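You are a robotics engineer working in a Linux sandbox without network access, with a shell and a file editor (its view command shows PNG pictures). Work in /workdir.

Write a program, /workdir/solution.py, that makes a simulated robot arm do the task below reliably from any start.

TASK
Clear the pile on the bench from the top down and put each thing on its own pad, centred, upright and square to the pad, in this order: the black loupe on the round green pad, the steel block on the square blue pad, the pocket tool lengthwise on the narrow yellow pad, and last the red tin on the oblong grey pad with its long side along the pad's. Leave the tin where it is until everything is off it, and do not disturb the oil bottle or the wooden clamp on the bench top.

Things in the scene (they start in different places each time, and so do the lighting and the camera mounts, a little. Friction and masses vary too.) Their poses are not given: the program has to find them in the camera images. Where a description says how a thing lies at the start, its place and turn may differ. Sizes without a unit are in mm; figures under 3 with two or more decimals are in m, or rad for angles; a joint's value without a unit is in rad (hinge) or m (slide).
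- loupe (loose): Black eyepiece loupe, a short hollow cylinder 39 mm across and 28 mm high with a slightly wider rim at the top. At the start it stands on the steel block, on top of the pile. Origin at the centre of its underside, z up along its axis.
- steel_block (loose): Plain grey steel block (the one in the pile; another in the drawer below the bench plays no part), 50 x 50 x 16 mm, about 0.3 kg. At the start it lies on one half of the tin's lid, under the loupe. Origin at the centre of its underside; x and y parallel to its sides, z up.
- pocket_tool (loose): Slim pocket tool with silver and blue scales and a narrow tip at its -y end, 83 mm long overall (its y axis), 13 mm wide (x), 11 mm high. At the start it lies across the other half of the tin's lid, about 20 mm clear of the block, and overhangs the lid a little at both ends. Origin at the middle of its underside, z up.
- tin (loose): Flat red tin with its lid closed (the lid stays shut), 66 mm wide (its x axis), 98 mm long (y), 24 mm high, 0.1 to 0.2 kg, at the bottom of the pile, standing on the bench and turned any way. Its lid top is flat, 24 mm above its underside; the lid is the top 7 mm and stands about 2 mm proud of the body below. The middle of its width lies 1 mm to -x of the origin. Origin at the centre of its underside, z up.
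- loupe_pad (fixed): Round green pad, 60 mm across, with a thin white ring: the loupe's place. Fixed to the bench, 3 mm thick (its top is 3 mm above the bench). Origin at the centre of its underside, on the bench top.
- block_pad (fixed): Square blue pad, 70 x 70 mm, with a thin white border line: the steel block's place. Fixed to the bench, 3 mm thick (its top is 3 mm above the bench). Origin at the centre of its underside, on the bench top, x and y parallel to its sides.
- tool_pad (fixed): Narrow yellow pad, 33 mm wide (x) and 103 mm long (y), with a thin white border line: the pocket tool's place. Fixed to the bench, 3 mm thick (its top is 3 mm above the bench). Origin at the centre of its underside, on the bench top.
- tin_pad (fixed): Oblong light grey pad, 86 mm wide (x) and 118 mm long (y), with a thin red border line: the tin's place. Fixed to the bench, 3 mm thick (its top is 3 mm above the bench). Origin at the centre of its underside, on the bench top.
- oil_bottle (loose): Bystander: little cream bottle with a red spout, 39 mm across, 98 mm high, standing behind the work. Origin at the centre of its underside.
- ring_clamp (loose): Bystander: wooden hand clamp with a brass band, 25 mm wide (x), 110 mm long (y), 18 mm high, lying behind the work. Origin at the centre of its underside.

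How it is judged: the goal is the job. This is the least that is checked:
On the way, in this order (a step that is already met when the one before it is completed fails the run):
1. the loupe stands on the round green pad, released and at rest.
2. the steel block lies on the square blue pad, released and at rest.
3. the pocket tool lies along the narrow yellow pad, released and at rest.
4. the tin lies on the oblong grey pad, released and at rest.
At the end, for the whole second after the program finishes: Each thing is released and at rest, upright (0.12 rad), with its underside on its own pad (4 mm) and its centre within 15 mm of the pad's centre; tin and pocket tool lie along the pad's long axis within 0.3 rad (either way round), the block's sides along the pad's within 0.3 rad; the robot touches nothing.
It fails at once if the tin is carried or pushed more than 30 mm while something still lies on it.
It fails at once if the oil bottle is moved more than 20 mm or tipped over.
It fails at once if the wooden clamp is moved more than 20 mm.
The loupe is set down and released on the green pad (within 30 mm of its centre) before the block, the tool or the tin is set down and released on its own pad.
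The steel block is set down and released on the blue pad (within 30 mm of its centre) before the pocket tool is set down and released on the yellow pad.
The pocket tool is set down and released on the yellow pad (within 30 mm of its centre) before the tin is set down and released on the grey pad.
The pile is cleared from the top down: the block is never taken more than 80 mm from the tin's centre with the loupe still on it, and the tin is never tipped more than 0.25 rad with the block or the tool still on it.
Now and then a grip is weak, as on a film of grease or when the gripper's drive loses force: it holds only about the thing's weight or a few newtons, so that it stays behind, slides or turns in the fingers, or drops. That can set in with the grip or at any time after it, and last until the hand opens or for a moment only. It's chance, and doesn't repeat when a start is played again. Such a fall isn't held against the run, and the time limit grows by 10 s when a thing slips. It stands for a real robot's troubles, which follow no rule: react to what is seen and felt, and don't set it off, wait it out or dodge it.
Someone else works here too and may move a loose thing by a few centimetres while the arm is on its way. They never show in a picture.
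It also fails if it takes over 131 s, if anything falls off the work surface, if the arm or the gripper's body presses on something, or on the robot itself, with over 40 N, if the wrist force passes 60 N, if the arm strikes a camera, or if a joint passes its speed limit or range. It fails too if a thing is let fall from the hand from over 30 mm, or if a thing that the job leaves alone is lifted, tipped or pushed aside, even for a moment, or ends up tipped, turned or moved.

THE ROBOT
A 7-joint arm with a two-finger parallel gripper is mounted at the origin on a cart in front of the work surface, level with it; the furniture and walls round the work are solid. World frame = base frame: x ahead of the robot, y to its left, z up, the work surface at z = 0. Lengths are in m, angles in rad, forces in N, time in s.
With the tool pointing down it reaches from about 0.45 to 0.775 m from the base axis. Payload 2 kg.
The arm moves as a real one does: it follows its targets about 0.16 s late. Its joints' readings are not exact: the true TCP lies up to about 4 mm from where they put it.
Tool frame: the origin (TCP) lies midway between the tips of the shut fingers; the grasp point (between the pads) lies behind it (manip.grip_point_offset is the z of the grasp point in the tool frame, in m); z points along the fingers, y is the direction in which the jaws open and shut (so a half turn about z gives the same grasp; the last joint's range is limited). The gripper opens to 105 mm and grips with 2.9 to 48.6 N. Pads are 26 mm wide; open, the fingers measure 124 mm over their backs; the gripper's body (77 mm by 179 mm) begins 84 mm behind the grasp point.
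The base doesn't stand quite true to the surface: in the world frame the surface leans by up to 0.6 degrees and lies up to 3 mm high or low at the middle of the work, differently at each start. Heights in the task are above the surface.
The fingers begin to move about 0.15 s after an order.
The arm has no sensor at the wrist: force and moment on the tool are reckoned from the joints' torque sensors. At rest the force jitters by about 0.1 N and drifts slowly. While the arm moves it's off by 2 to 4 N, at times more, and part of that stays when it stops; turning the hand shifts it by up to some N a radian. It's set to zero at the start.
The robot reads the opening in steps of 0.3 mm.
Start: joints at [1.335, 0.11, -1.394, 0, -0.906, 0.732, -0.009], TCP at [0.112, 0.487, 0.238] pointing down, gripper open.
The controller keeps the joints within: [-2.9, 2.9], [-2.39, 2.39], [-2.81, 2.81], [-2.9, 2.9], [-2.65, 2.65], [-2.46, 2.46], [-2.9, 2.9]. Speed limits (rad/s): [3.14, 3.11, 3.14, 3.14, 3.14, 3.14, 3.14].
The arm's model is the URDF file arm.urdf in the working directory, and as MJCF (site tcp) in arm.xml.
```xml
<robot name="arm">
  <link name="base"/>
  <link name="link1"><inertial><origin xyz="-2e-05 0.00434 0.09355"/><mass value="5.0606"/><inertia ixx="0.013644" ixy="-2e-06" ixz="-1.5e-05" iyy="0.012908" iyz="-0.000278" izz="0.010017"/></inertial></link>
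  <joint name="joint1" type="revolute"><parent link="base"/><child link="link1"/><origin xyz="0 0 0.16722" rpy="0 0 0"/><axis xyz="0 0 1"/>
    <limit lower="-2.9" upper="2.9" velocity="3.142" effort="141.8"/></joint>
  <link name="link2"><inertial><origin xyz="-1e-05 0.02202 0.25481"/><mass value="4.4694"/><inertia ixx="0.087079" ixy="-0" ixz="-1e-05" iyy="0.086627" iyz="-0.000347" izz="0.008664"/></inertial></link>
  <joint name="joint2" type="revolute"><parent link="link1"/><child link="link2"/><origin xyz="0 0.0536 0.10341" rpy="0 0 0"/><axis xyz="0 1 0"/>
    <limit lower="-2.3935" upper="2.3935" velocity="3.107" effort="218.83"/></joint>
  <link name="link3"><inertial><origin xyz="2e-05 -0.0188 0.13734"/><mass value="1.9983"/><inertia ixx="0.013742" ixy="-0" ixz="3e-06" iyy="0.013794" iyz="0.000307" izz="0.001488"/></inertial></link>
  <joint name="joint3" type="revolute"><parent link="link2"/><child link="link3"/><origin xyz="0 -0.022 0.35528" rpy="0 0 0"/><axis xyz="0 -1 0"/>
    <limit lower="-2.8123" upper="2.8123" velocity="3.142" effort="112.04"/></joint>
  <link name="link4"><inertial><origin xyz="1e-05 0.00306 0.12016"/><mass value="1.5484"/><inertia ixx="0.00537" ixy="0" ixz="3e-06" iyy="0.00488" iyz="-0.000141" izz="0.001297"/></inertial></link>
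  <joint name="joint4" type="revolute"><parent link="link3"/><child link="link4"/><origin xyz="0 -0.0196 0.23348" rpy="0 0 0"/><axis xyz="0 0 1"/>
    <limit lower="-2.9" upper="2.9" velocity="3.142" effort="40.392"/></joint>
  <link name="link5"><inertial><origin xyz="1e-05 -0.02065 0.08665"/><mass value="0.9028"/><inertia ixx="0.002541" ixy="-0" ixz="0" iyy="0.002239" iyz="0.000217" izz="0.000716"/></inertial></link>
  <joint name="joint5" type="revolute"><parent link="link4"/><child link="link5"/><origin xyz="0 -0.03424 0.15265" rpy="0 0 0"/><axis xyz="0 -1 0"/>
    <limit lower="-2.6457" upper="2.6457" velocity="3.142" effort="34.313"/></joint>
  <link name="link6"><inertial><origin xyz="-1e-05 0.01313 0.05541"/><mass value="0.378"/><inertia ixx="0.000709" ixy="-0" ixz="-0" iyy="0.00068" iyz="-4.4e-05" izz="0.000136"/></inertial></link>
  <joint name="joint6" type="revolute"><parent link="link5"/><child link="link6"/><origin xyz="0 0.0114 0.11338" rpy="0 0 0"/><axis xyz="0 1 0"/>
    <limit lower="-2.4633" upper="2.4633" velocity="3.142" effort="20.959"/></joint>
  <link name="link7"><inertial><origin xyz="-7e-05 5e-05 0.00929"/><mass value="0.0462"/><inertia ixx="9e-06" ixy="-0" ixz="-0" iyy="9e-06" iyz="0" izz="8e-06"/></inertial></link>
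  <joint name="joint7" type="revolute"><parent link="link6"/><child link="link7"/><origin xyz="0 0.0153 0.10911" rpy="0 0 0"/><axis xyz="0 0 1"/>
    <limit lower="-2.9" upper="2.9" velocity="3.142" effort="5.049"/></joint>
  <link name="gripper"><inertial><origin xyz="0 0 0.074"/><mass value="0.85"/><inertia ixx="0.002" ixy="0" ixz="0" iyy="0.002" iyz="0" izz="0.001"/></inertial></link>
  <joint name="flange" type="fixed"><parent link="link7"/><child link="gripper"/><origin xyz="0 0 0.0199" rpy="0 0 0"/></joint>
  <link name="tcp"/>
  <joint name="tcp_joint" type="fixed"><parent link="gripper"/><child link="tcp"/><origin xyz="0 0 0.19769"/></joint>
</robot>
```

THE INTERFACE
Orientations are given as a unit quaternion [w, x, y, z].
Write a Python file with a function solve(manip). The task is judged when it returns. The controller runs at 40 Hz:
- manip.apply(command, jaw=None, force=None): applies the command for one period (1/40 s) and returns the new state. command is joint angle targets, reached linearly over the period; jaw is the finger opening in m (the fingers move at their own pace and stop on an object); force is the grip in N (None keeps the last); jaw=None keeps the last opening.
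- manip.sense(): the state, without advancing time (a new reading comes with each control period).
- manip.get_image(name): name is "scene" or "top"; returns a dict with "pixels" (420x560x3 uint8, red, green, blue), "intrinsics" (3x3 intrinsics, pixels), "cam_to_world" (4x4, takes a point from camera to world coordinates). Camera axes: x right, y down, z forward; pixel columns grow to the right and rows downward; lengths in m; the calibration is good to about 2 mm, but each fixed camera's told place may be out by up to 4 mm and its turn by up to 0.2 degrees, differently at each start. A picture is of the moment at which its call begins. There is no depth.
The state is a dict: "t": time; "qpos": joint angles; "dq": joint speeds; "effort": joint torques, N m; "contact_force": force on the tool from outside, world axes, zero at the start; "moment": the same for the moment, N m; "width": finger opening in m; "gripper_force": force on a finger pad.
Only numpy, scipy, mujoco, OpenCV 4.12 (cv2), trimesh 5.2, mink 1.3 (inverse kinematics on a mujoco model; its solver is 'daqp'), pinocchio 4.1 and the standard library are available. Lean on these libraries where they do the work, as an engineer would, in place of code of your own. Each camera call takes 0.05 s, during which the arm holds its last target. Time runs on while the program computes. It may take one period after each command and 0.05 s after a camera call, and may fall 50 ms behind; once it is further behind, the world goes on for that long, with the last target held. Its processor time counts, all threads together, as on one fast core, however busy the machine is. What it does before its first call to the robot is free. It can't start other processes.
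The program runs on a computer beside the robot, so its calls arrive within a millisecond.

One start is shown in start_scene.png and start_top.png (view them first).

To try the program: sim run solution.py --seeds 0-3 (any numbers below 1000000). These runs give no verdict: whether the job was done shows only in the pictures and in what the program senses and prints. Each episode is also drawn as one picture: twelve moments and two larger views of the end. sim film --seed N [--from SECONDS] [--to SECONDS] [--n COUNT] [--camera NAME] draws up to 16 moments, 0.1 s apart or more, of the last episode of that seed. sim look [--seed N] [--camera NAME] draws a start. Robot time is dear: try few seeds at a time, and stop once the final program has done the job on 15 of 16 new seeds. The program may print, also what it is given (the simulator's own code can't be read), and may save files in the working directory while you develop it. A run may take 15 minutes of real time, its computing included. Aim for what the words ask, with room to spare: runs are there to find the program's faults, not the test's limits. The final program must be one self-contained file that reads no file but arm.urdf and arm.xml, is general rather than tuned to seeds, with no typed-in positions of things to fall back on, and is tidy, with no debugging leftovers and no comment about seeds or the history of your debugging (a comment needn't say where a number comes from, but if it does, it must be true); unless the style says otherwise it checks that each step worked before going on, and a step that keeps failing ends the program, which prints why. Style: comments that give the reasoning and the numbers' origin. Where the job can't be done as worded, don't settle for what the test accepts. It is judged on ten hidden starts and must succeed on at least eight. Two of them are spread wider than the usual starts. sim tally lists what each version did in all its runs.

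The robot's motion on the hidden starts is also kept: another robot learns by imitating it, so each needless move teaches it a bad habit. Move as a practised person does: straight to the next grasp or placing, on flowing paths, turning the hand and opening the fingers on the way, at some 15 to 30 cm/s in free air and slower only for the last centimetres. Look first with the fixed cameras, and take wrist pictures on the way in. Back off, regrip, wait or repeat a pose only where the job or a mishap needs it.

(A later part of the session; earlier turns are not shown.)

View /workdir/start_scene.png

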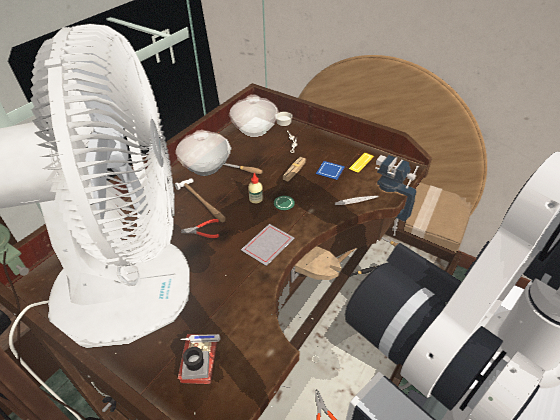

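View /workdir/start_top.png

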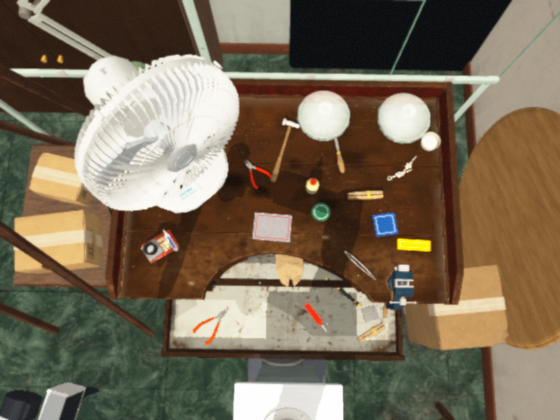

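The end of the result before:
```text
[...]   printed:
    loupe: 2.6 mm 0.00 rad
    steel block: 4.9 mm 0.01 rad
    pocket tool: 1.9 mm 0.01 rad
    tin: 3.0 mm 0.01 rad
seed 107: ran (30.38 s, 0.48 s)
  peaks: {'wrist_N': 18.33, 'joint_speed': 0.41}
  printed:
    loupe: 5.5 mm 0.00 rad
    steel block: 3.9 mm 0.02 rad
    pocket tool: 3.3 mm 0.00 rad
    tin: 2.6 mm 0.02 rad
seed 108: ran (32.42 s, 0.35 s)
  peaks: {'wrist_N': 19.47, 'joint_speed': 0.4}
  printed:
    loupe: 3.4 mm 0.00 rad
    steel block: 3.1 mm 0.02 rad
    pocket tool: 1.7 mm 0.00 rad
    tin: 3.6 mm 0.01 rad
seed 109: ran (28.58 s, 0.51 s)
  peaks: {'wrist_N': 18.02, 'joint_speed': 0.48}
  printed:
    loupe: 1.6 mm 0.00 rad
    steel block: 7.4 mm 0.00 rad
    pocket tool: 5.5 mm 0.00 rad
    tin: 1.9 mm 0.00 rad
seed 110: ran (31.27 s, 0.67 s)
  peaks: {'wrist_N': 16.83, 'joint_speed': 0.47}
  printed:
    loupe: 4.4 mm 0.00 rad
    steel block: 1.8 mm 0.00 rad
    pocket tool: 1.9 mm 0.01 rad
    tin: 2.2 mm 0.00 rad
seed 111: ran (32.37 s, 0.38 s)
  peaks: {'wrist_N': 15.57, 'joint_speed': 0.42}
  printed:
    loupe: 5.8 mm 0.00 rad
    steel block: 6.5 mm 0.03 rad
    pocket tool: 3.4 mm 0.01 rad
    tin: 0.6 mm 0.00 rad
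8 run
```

```bash
cd /workdir && sim run solution.py --seeds 112-119 | tee -a final.txt | grep -v drawn | sed 's/ (forces smoothed.*limit)//; s/ of it while the program computed//; s/ from its pad.s centre, turned//'; sim tally | tail -4; python - <<'EOF'
import cv2,re,numpy as np
P=dict(re.findall(r'seed (\d+) drawn, picture: (\S+)',open('/workdir/final.txt').read()))
T=[]
for s in range(104,120):
    a=cv2.imread(P[str(s)])[745:1005,90:510];a=cv2.resize(a,None,fx=1.8,fy=1.8,interpolation=cv2.INTER_CUBIC);cv2.putText(a,str(s),(5,25),0,.8,(0,255,255),2);T.append(a)
for n,t in(('a',T[:8]),('b',T[8:])): cv2.imwrite(f'/workdir/{n}.png',np.vstack([np.hstack(t[i:i+2]) for i in range(0,8,2)]))
EOF
```

View /workdir/a.png

View /workdir/b.png

```text
seed 112: ran (30.45 s, 0.33 s)
  peaks: {'wrist_N': 14.2, 'joint_speed': 0.58}
  printed:
    the grip on the pocket tool is weak
    loupe: 1.9 mm 0.00 rad
    steel block: 3.5 mm 0.00 rad
    pocket tool: 1.7 mm 0.03 rad
    tin: 0.6 mm 0.00 rad
seed 113: ran (32.92 s, 0.49 s)
  peaks: {'wrist_N': 15.65, 'joint_speed': 0.57}
  printed:
    the grip on the steel block is weak
    loupe: 0.2 mm 0.00 rad
    steel block: 8.1 mm 0.01 rad
    pocket tool: 1.8 mm 0.00 rad
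    tin: 3.2 mm 0.01 rad
seed 114: ran (29.82 s, 0.42 s)
  peaks: {'wrist_N': 15.45, 'joint_speed': 0.42}
  printed:
    loupe: 3.2 mm 0.00 rad
    steel block: 2.7 mm 0.00 rad
    pocket tool: 2.6 mm 0.03 rad
    tin: 0.7 mm 0.00 rad
seed 115: ran (27.67 s, 0.42 s)
  peaks: {'wrist_N': 15.48, 'joint_speed': 0.35}
  printed:
    loupe: 3.9 mm 0.00 rad
    steel block: 5.0 mm 0.01 rad
    pocket tool: 0.8 mm 0.01 rad
    tin: 2.7 mm 0.03 rad
seed 116: ran (31.03 s, 0.46 s)
  peaks: {'wrist_N': 17.74, 'joint_speed': 0.32}
  printed:
    loupe: 1.4 mm 0.00 rad
    steel block: 1.9 mm 0.01 rad
    pocket tool: 3.3 mm 0.01 rad
    tin: 1.6 mm 0.02 rad
seed 117: ran (29.33 s, 0.36 s)
  peaks: {'wrist_N': 18.37, 'joint_speed': 0.52}
  printed:
    loupe: 4.1 mm 0.00 rad
    steel block: 1.2 mm 0.01 rad
    pocket tool: 1.7 mm 0.00 rad
    tin: 1.4 mm 0.00 rad
seed 118: ran (29.2 s, 0.23 s)
  peaks: {'wrist_N': 12.71, 'joint_speed': 0.56}
  printed:
    loupe: 2.5 mm 0.00 rad
    steel block: 1.1 mm 0.02 rad
    pocket tool: 2.7 mm 0.00 rad
    tin: 3.1 mm 0.00 rad
seed 119: ran (28.51 s, 0.71 s)
  peaks: {'wrist_N': 15.89, 'joint_speed': 0.6}
  printed:
    loupe: 2.6 mm 0.00 rad
    steel block: 1.9 mm 0.00 rad
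    pocket tool: 1.5 mm 0.01 rad
    tin: 2.2 mm 0.00 rad
8 run
version 18, dev.py: 1 runs, on seeds 102; peak wrist force 13 N, highest fall 0 mm, largest shift of a thing to be left alone 0 mm
version 19, solution.py: 4 runs, on seeds 102,1093,1112,1159; peak wrist force 20 N, highest fall 0 mm, largest shift of a thing to be left alone 0 mm
version 20, dev.py: 3 runs, on seeds 1049,1060,1139; peak wrist force 22 N, highest fall 0 mm, largest shift of a thing to be left alone 0 mm
version 21, solution.py as it stands: 16 runs, on seeds 104-119; peak wrist force 25 N, highest fall 0 mm, largest shift of a thing to be left alone 0 mm
```

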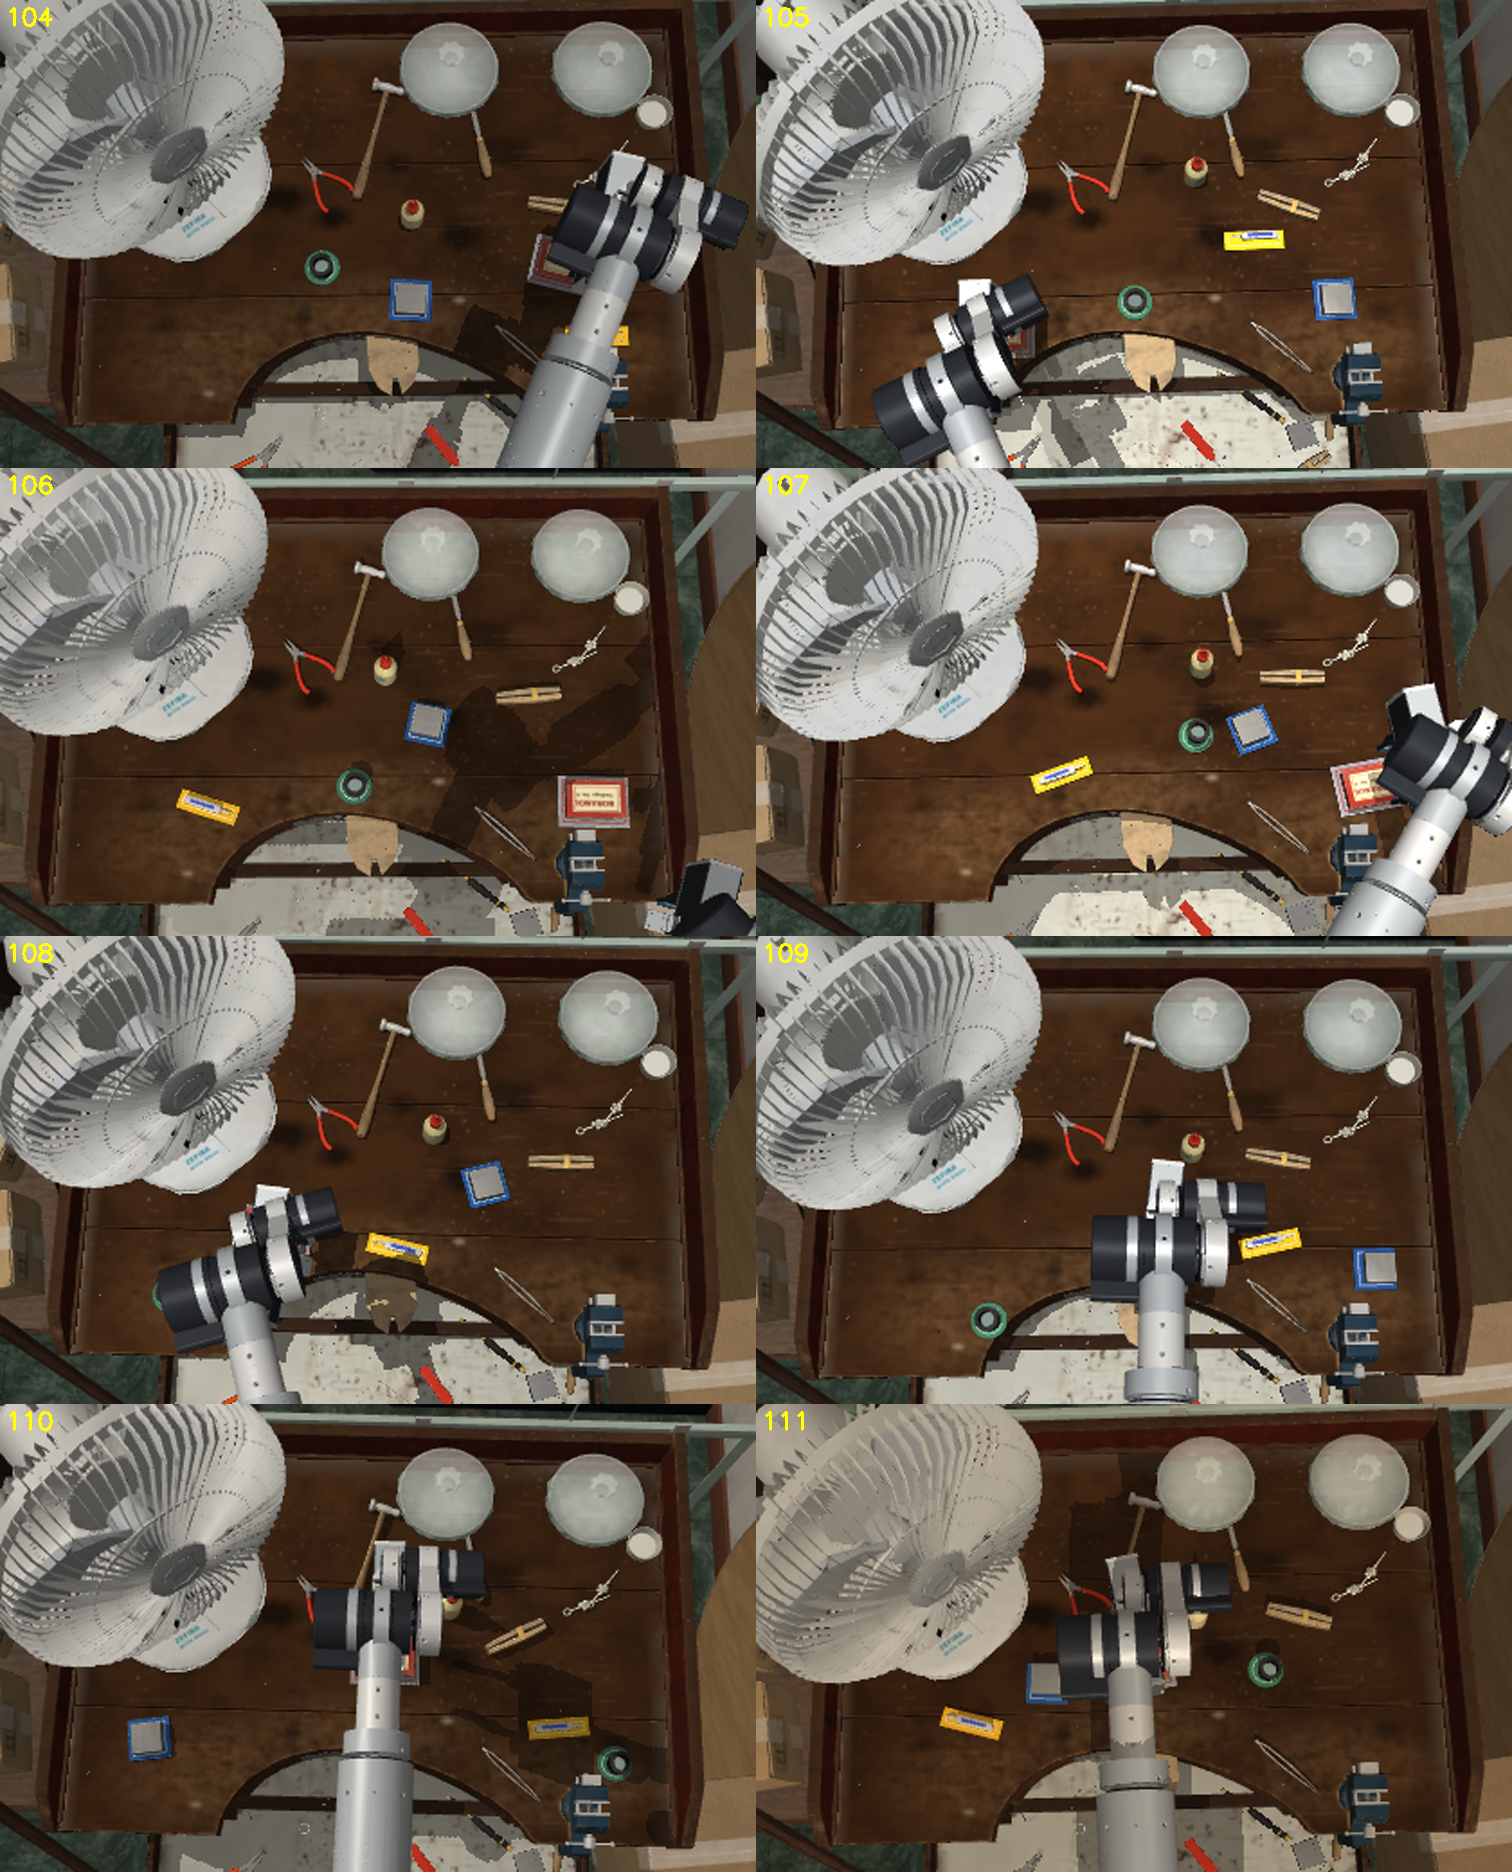

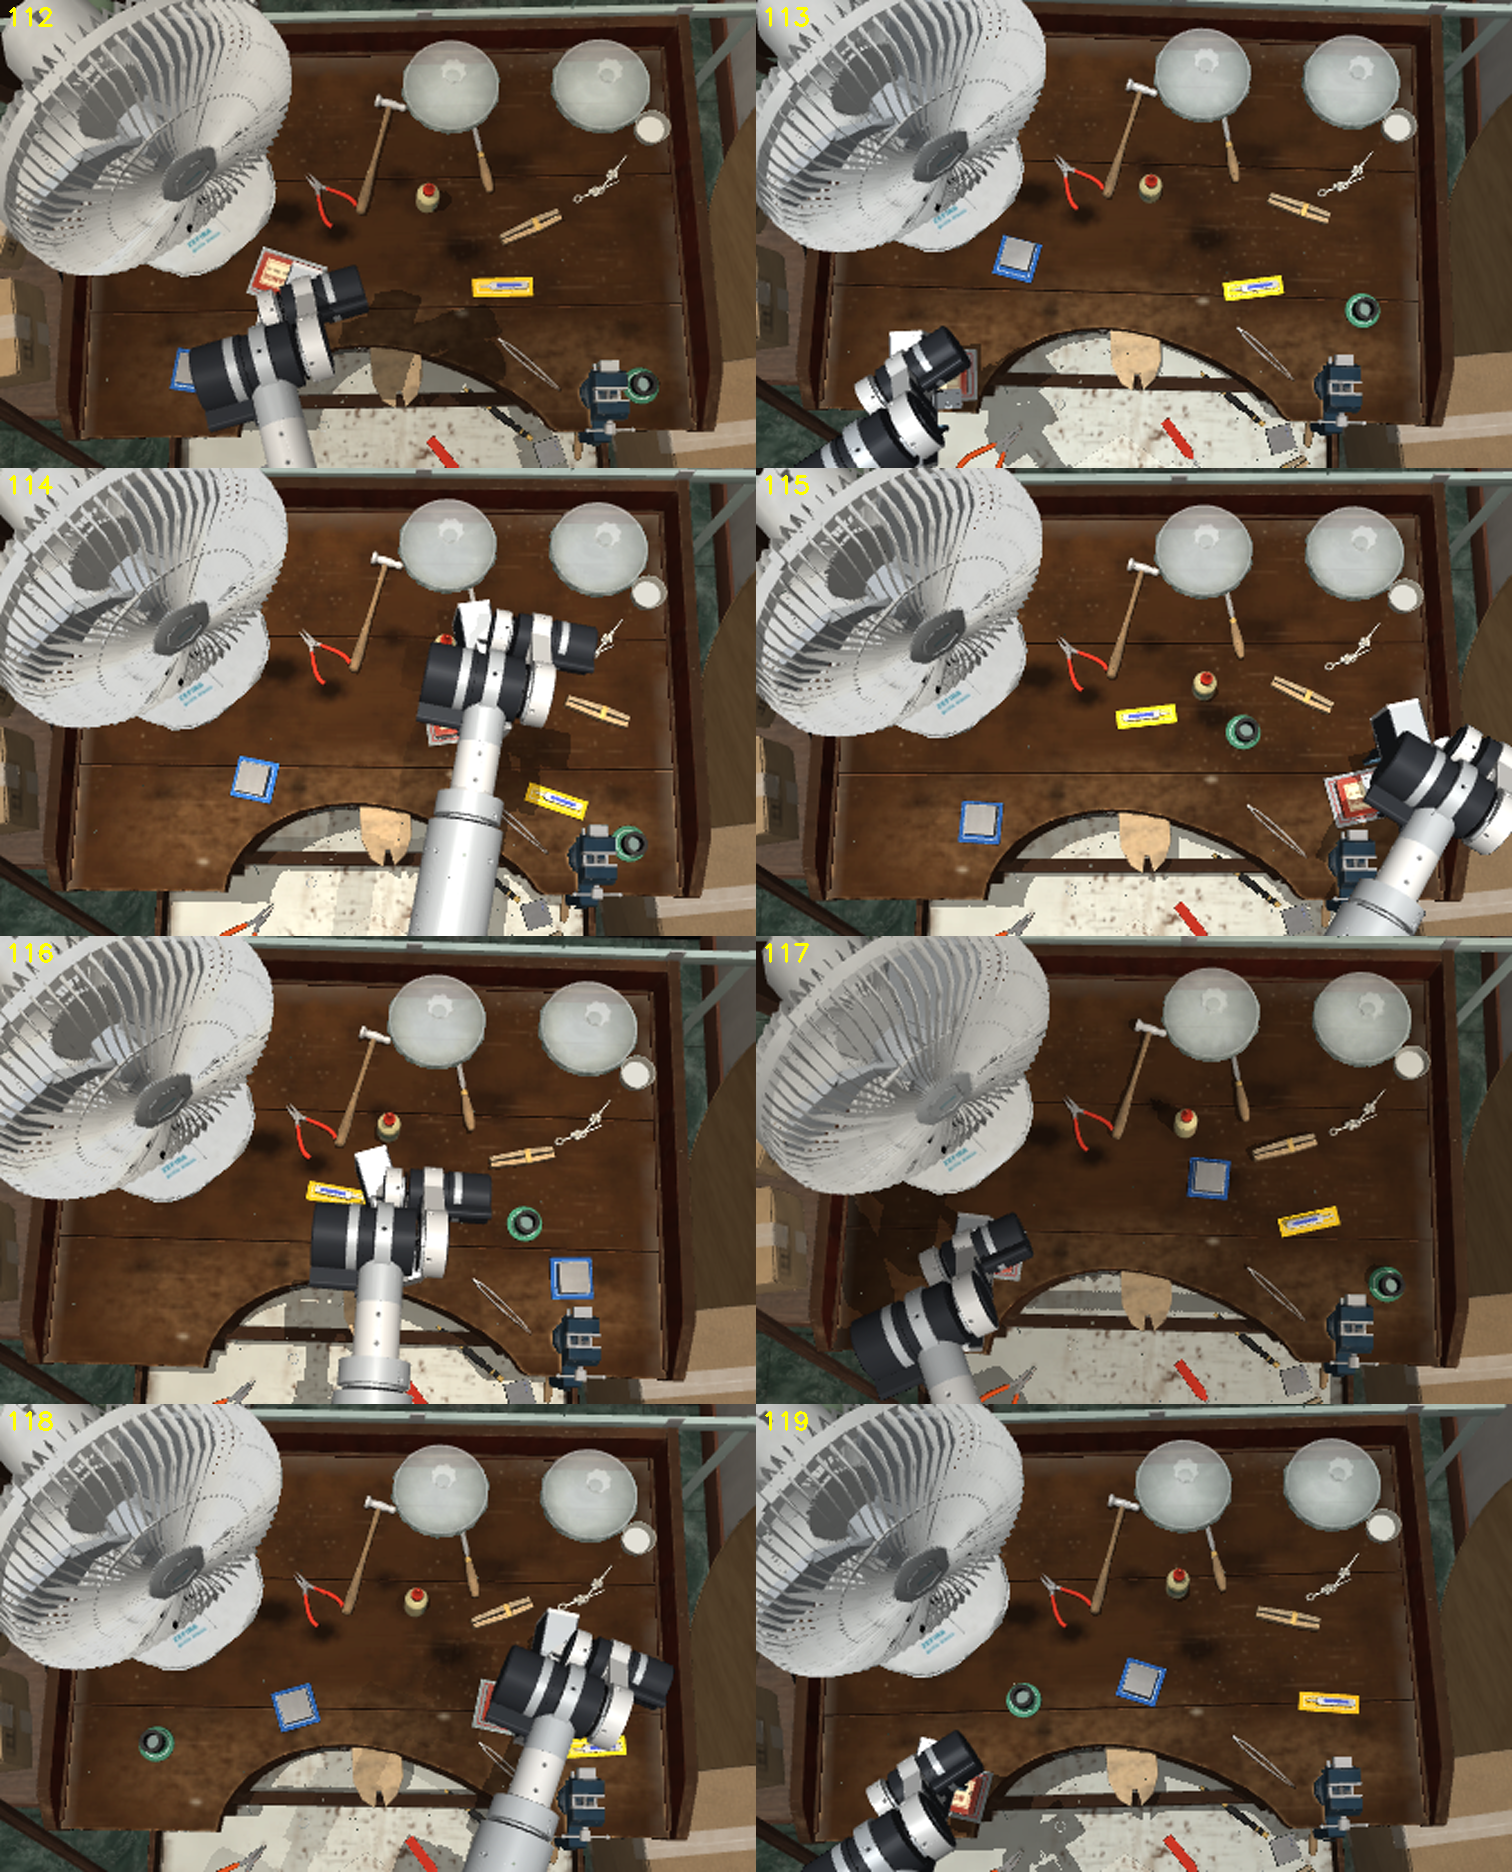

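```bash
cd /workdir && python - <<'EOF'
import cv2,re,numpy as np
P=dict(re.findall(r'seed (\d+) drawn, picture: (\S+)',open('/workdir/final.txt').read()))
T=[]
for s in range(104,120):
    a=cv2.imread(P[str(s)])[790:1110,740:1100];a=cv2.resize(a,None,fx=1.3,fy=1.3,interpolation=cv2.INTER_CUBIC);cv2.putText(a,str(s),(5,25),0,.8,(0,255,255),2);T.append(a)
cv2.imwrite('/workdir/a.png',np.vstack([np.hstack(T[i:i+4]) for i in range(0,16,4)]))
EOF
grep -n -i "seed\|debug\|open(" solution.py
```

View /workdir/a.png

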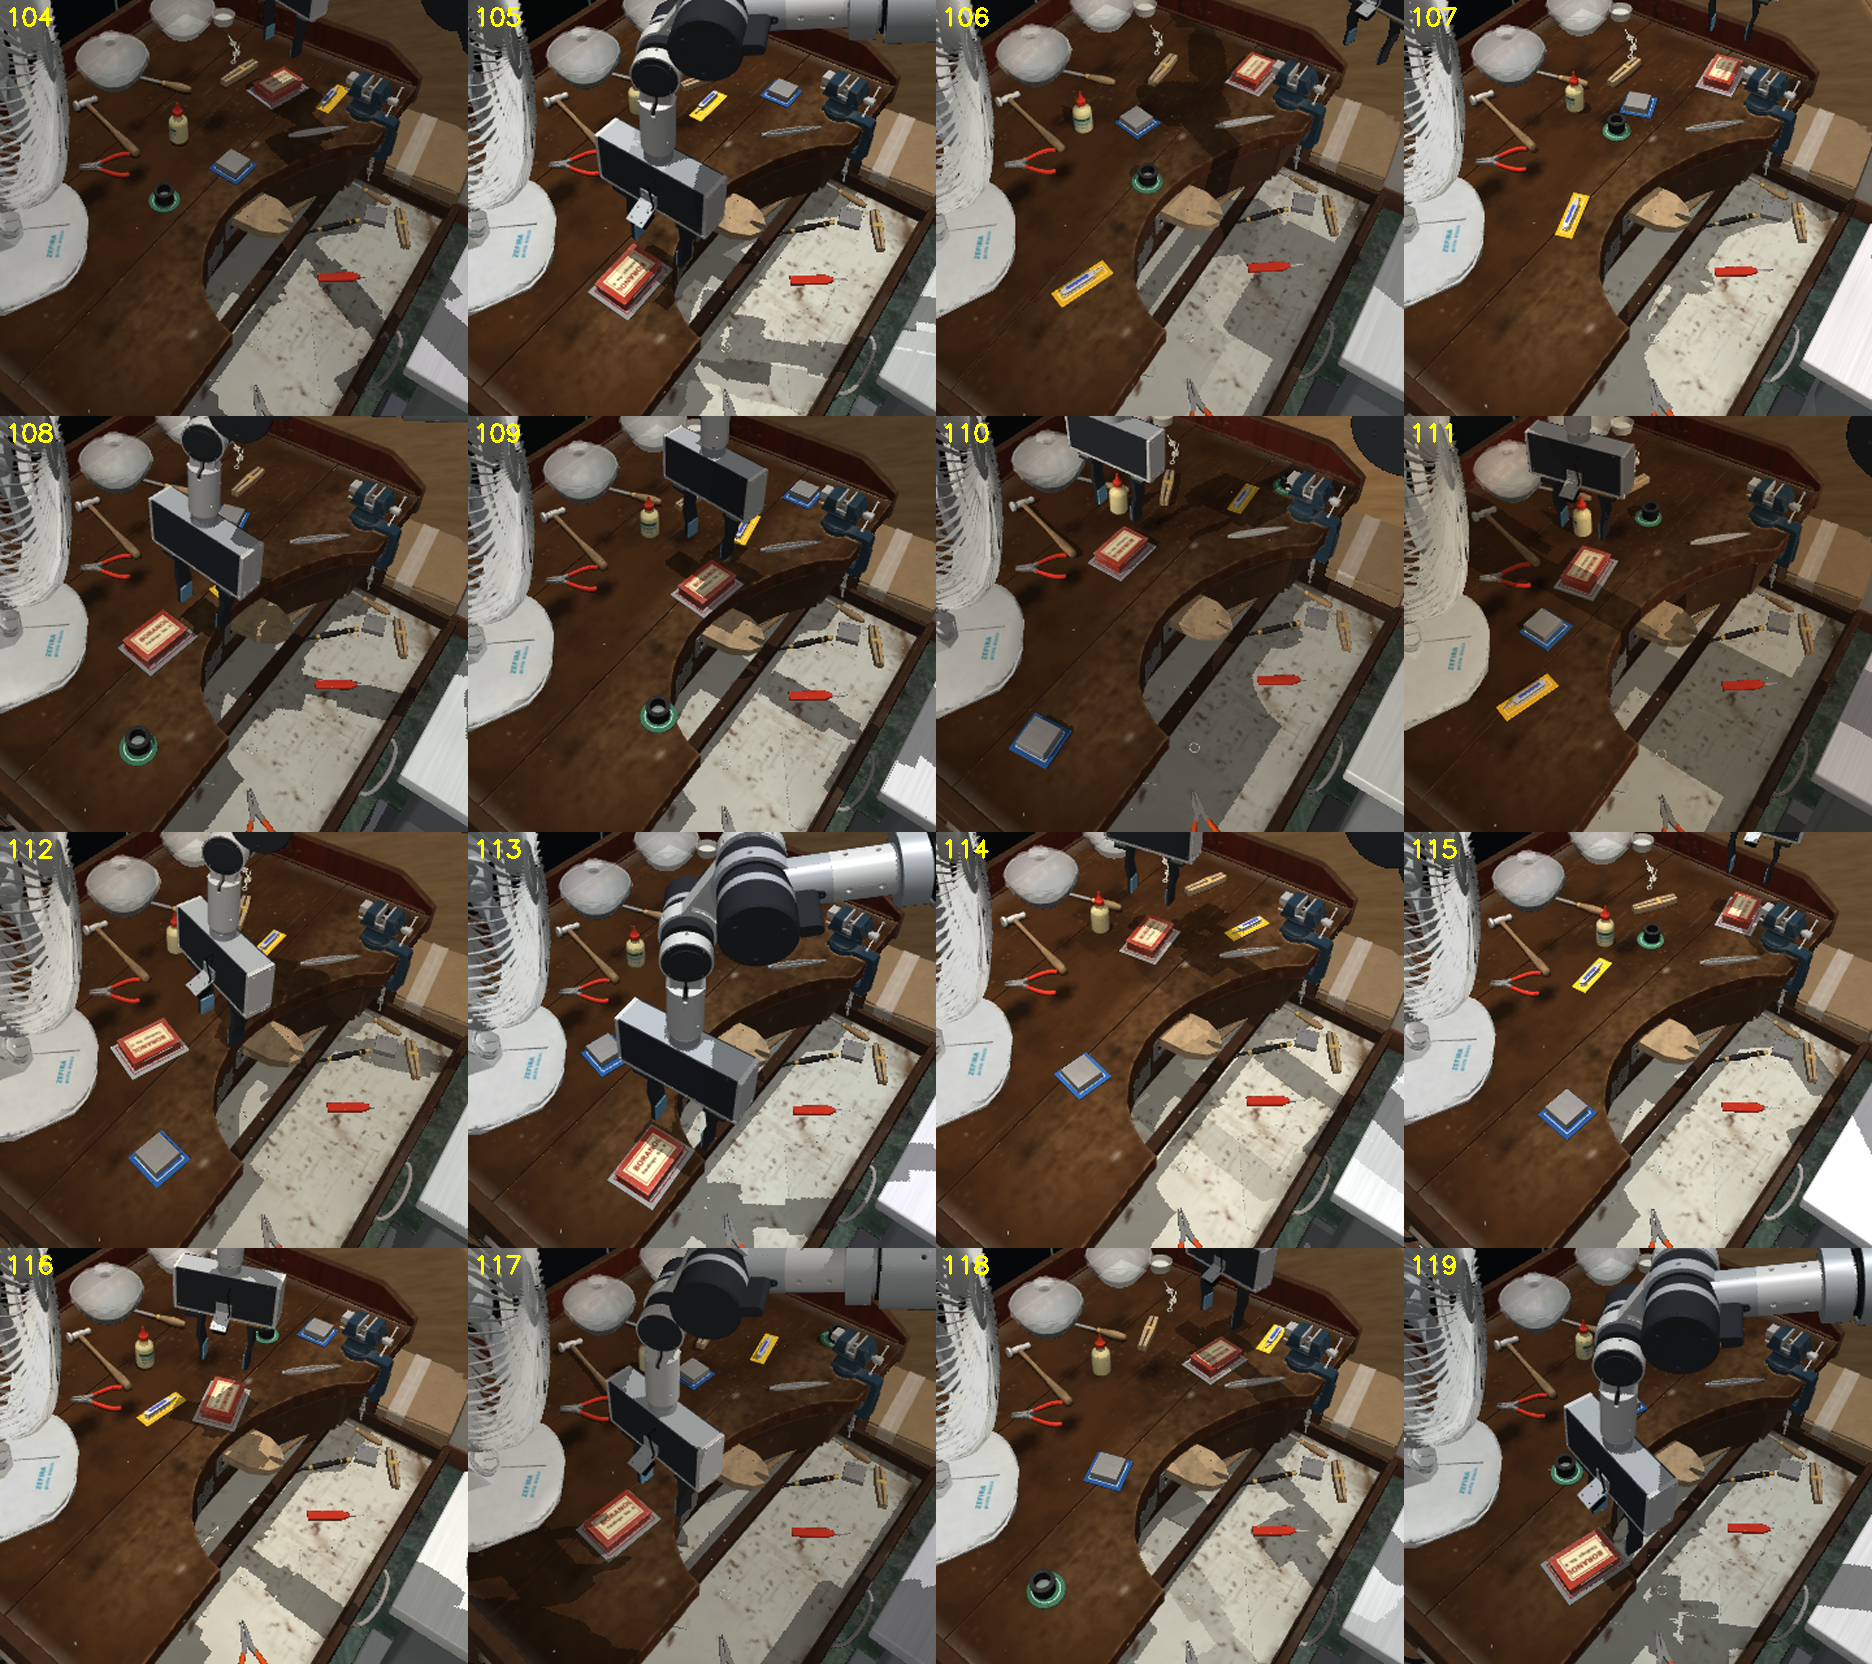

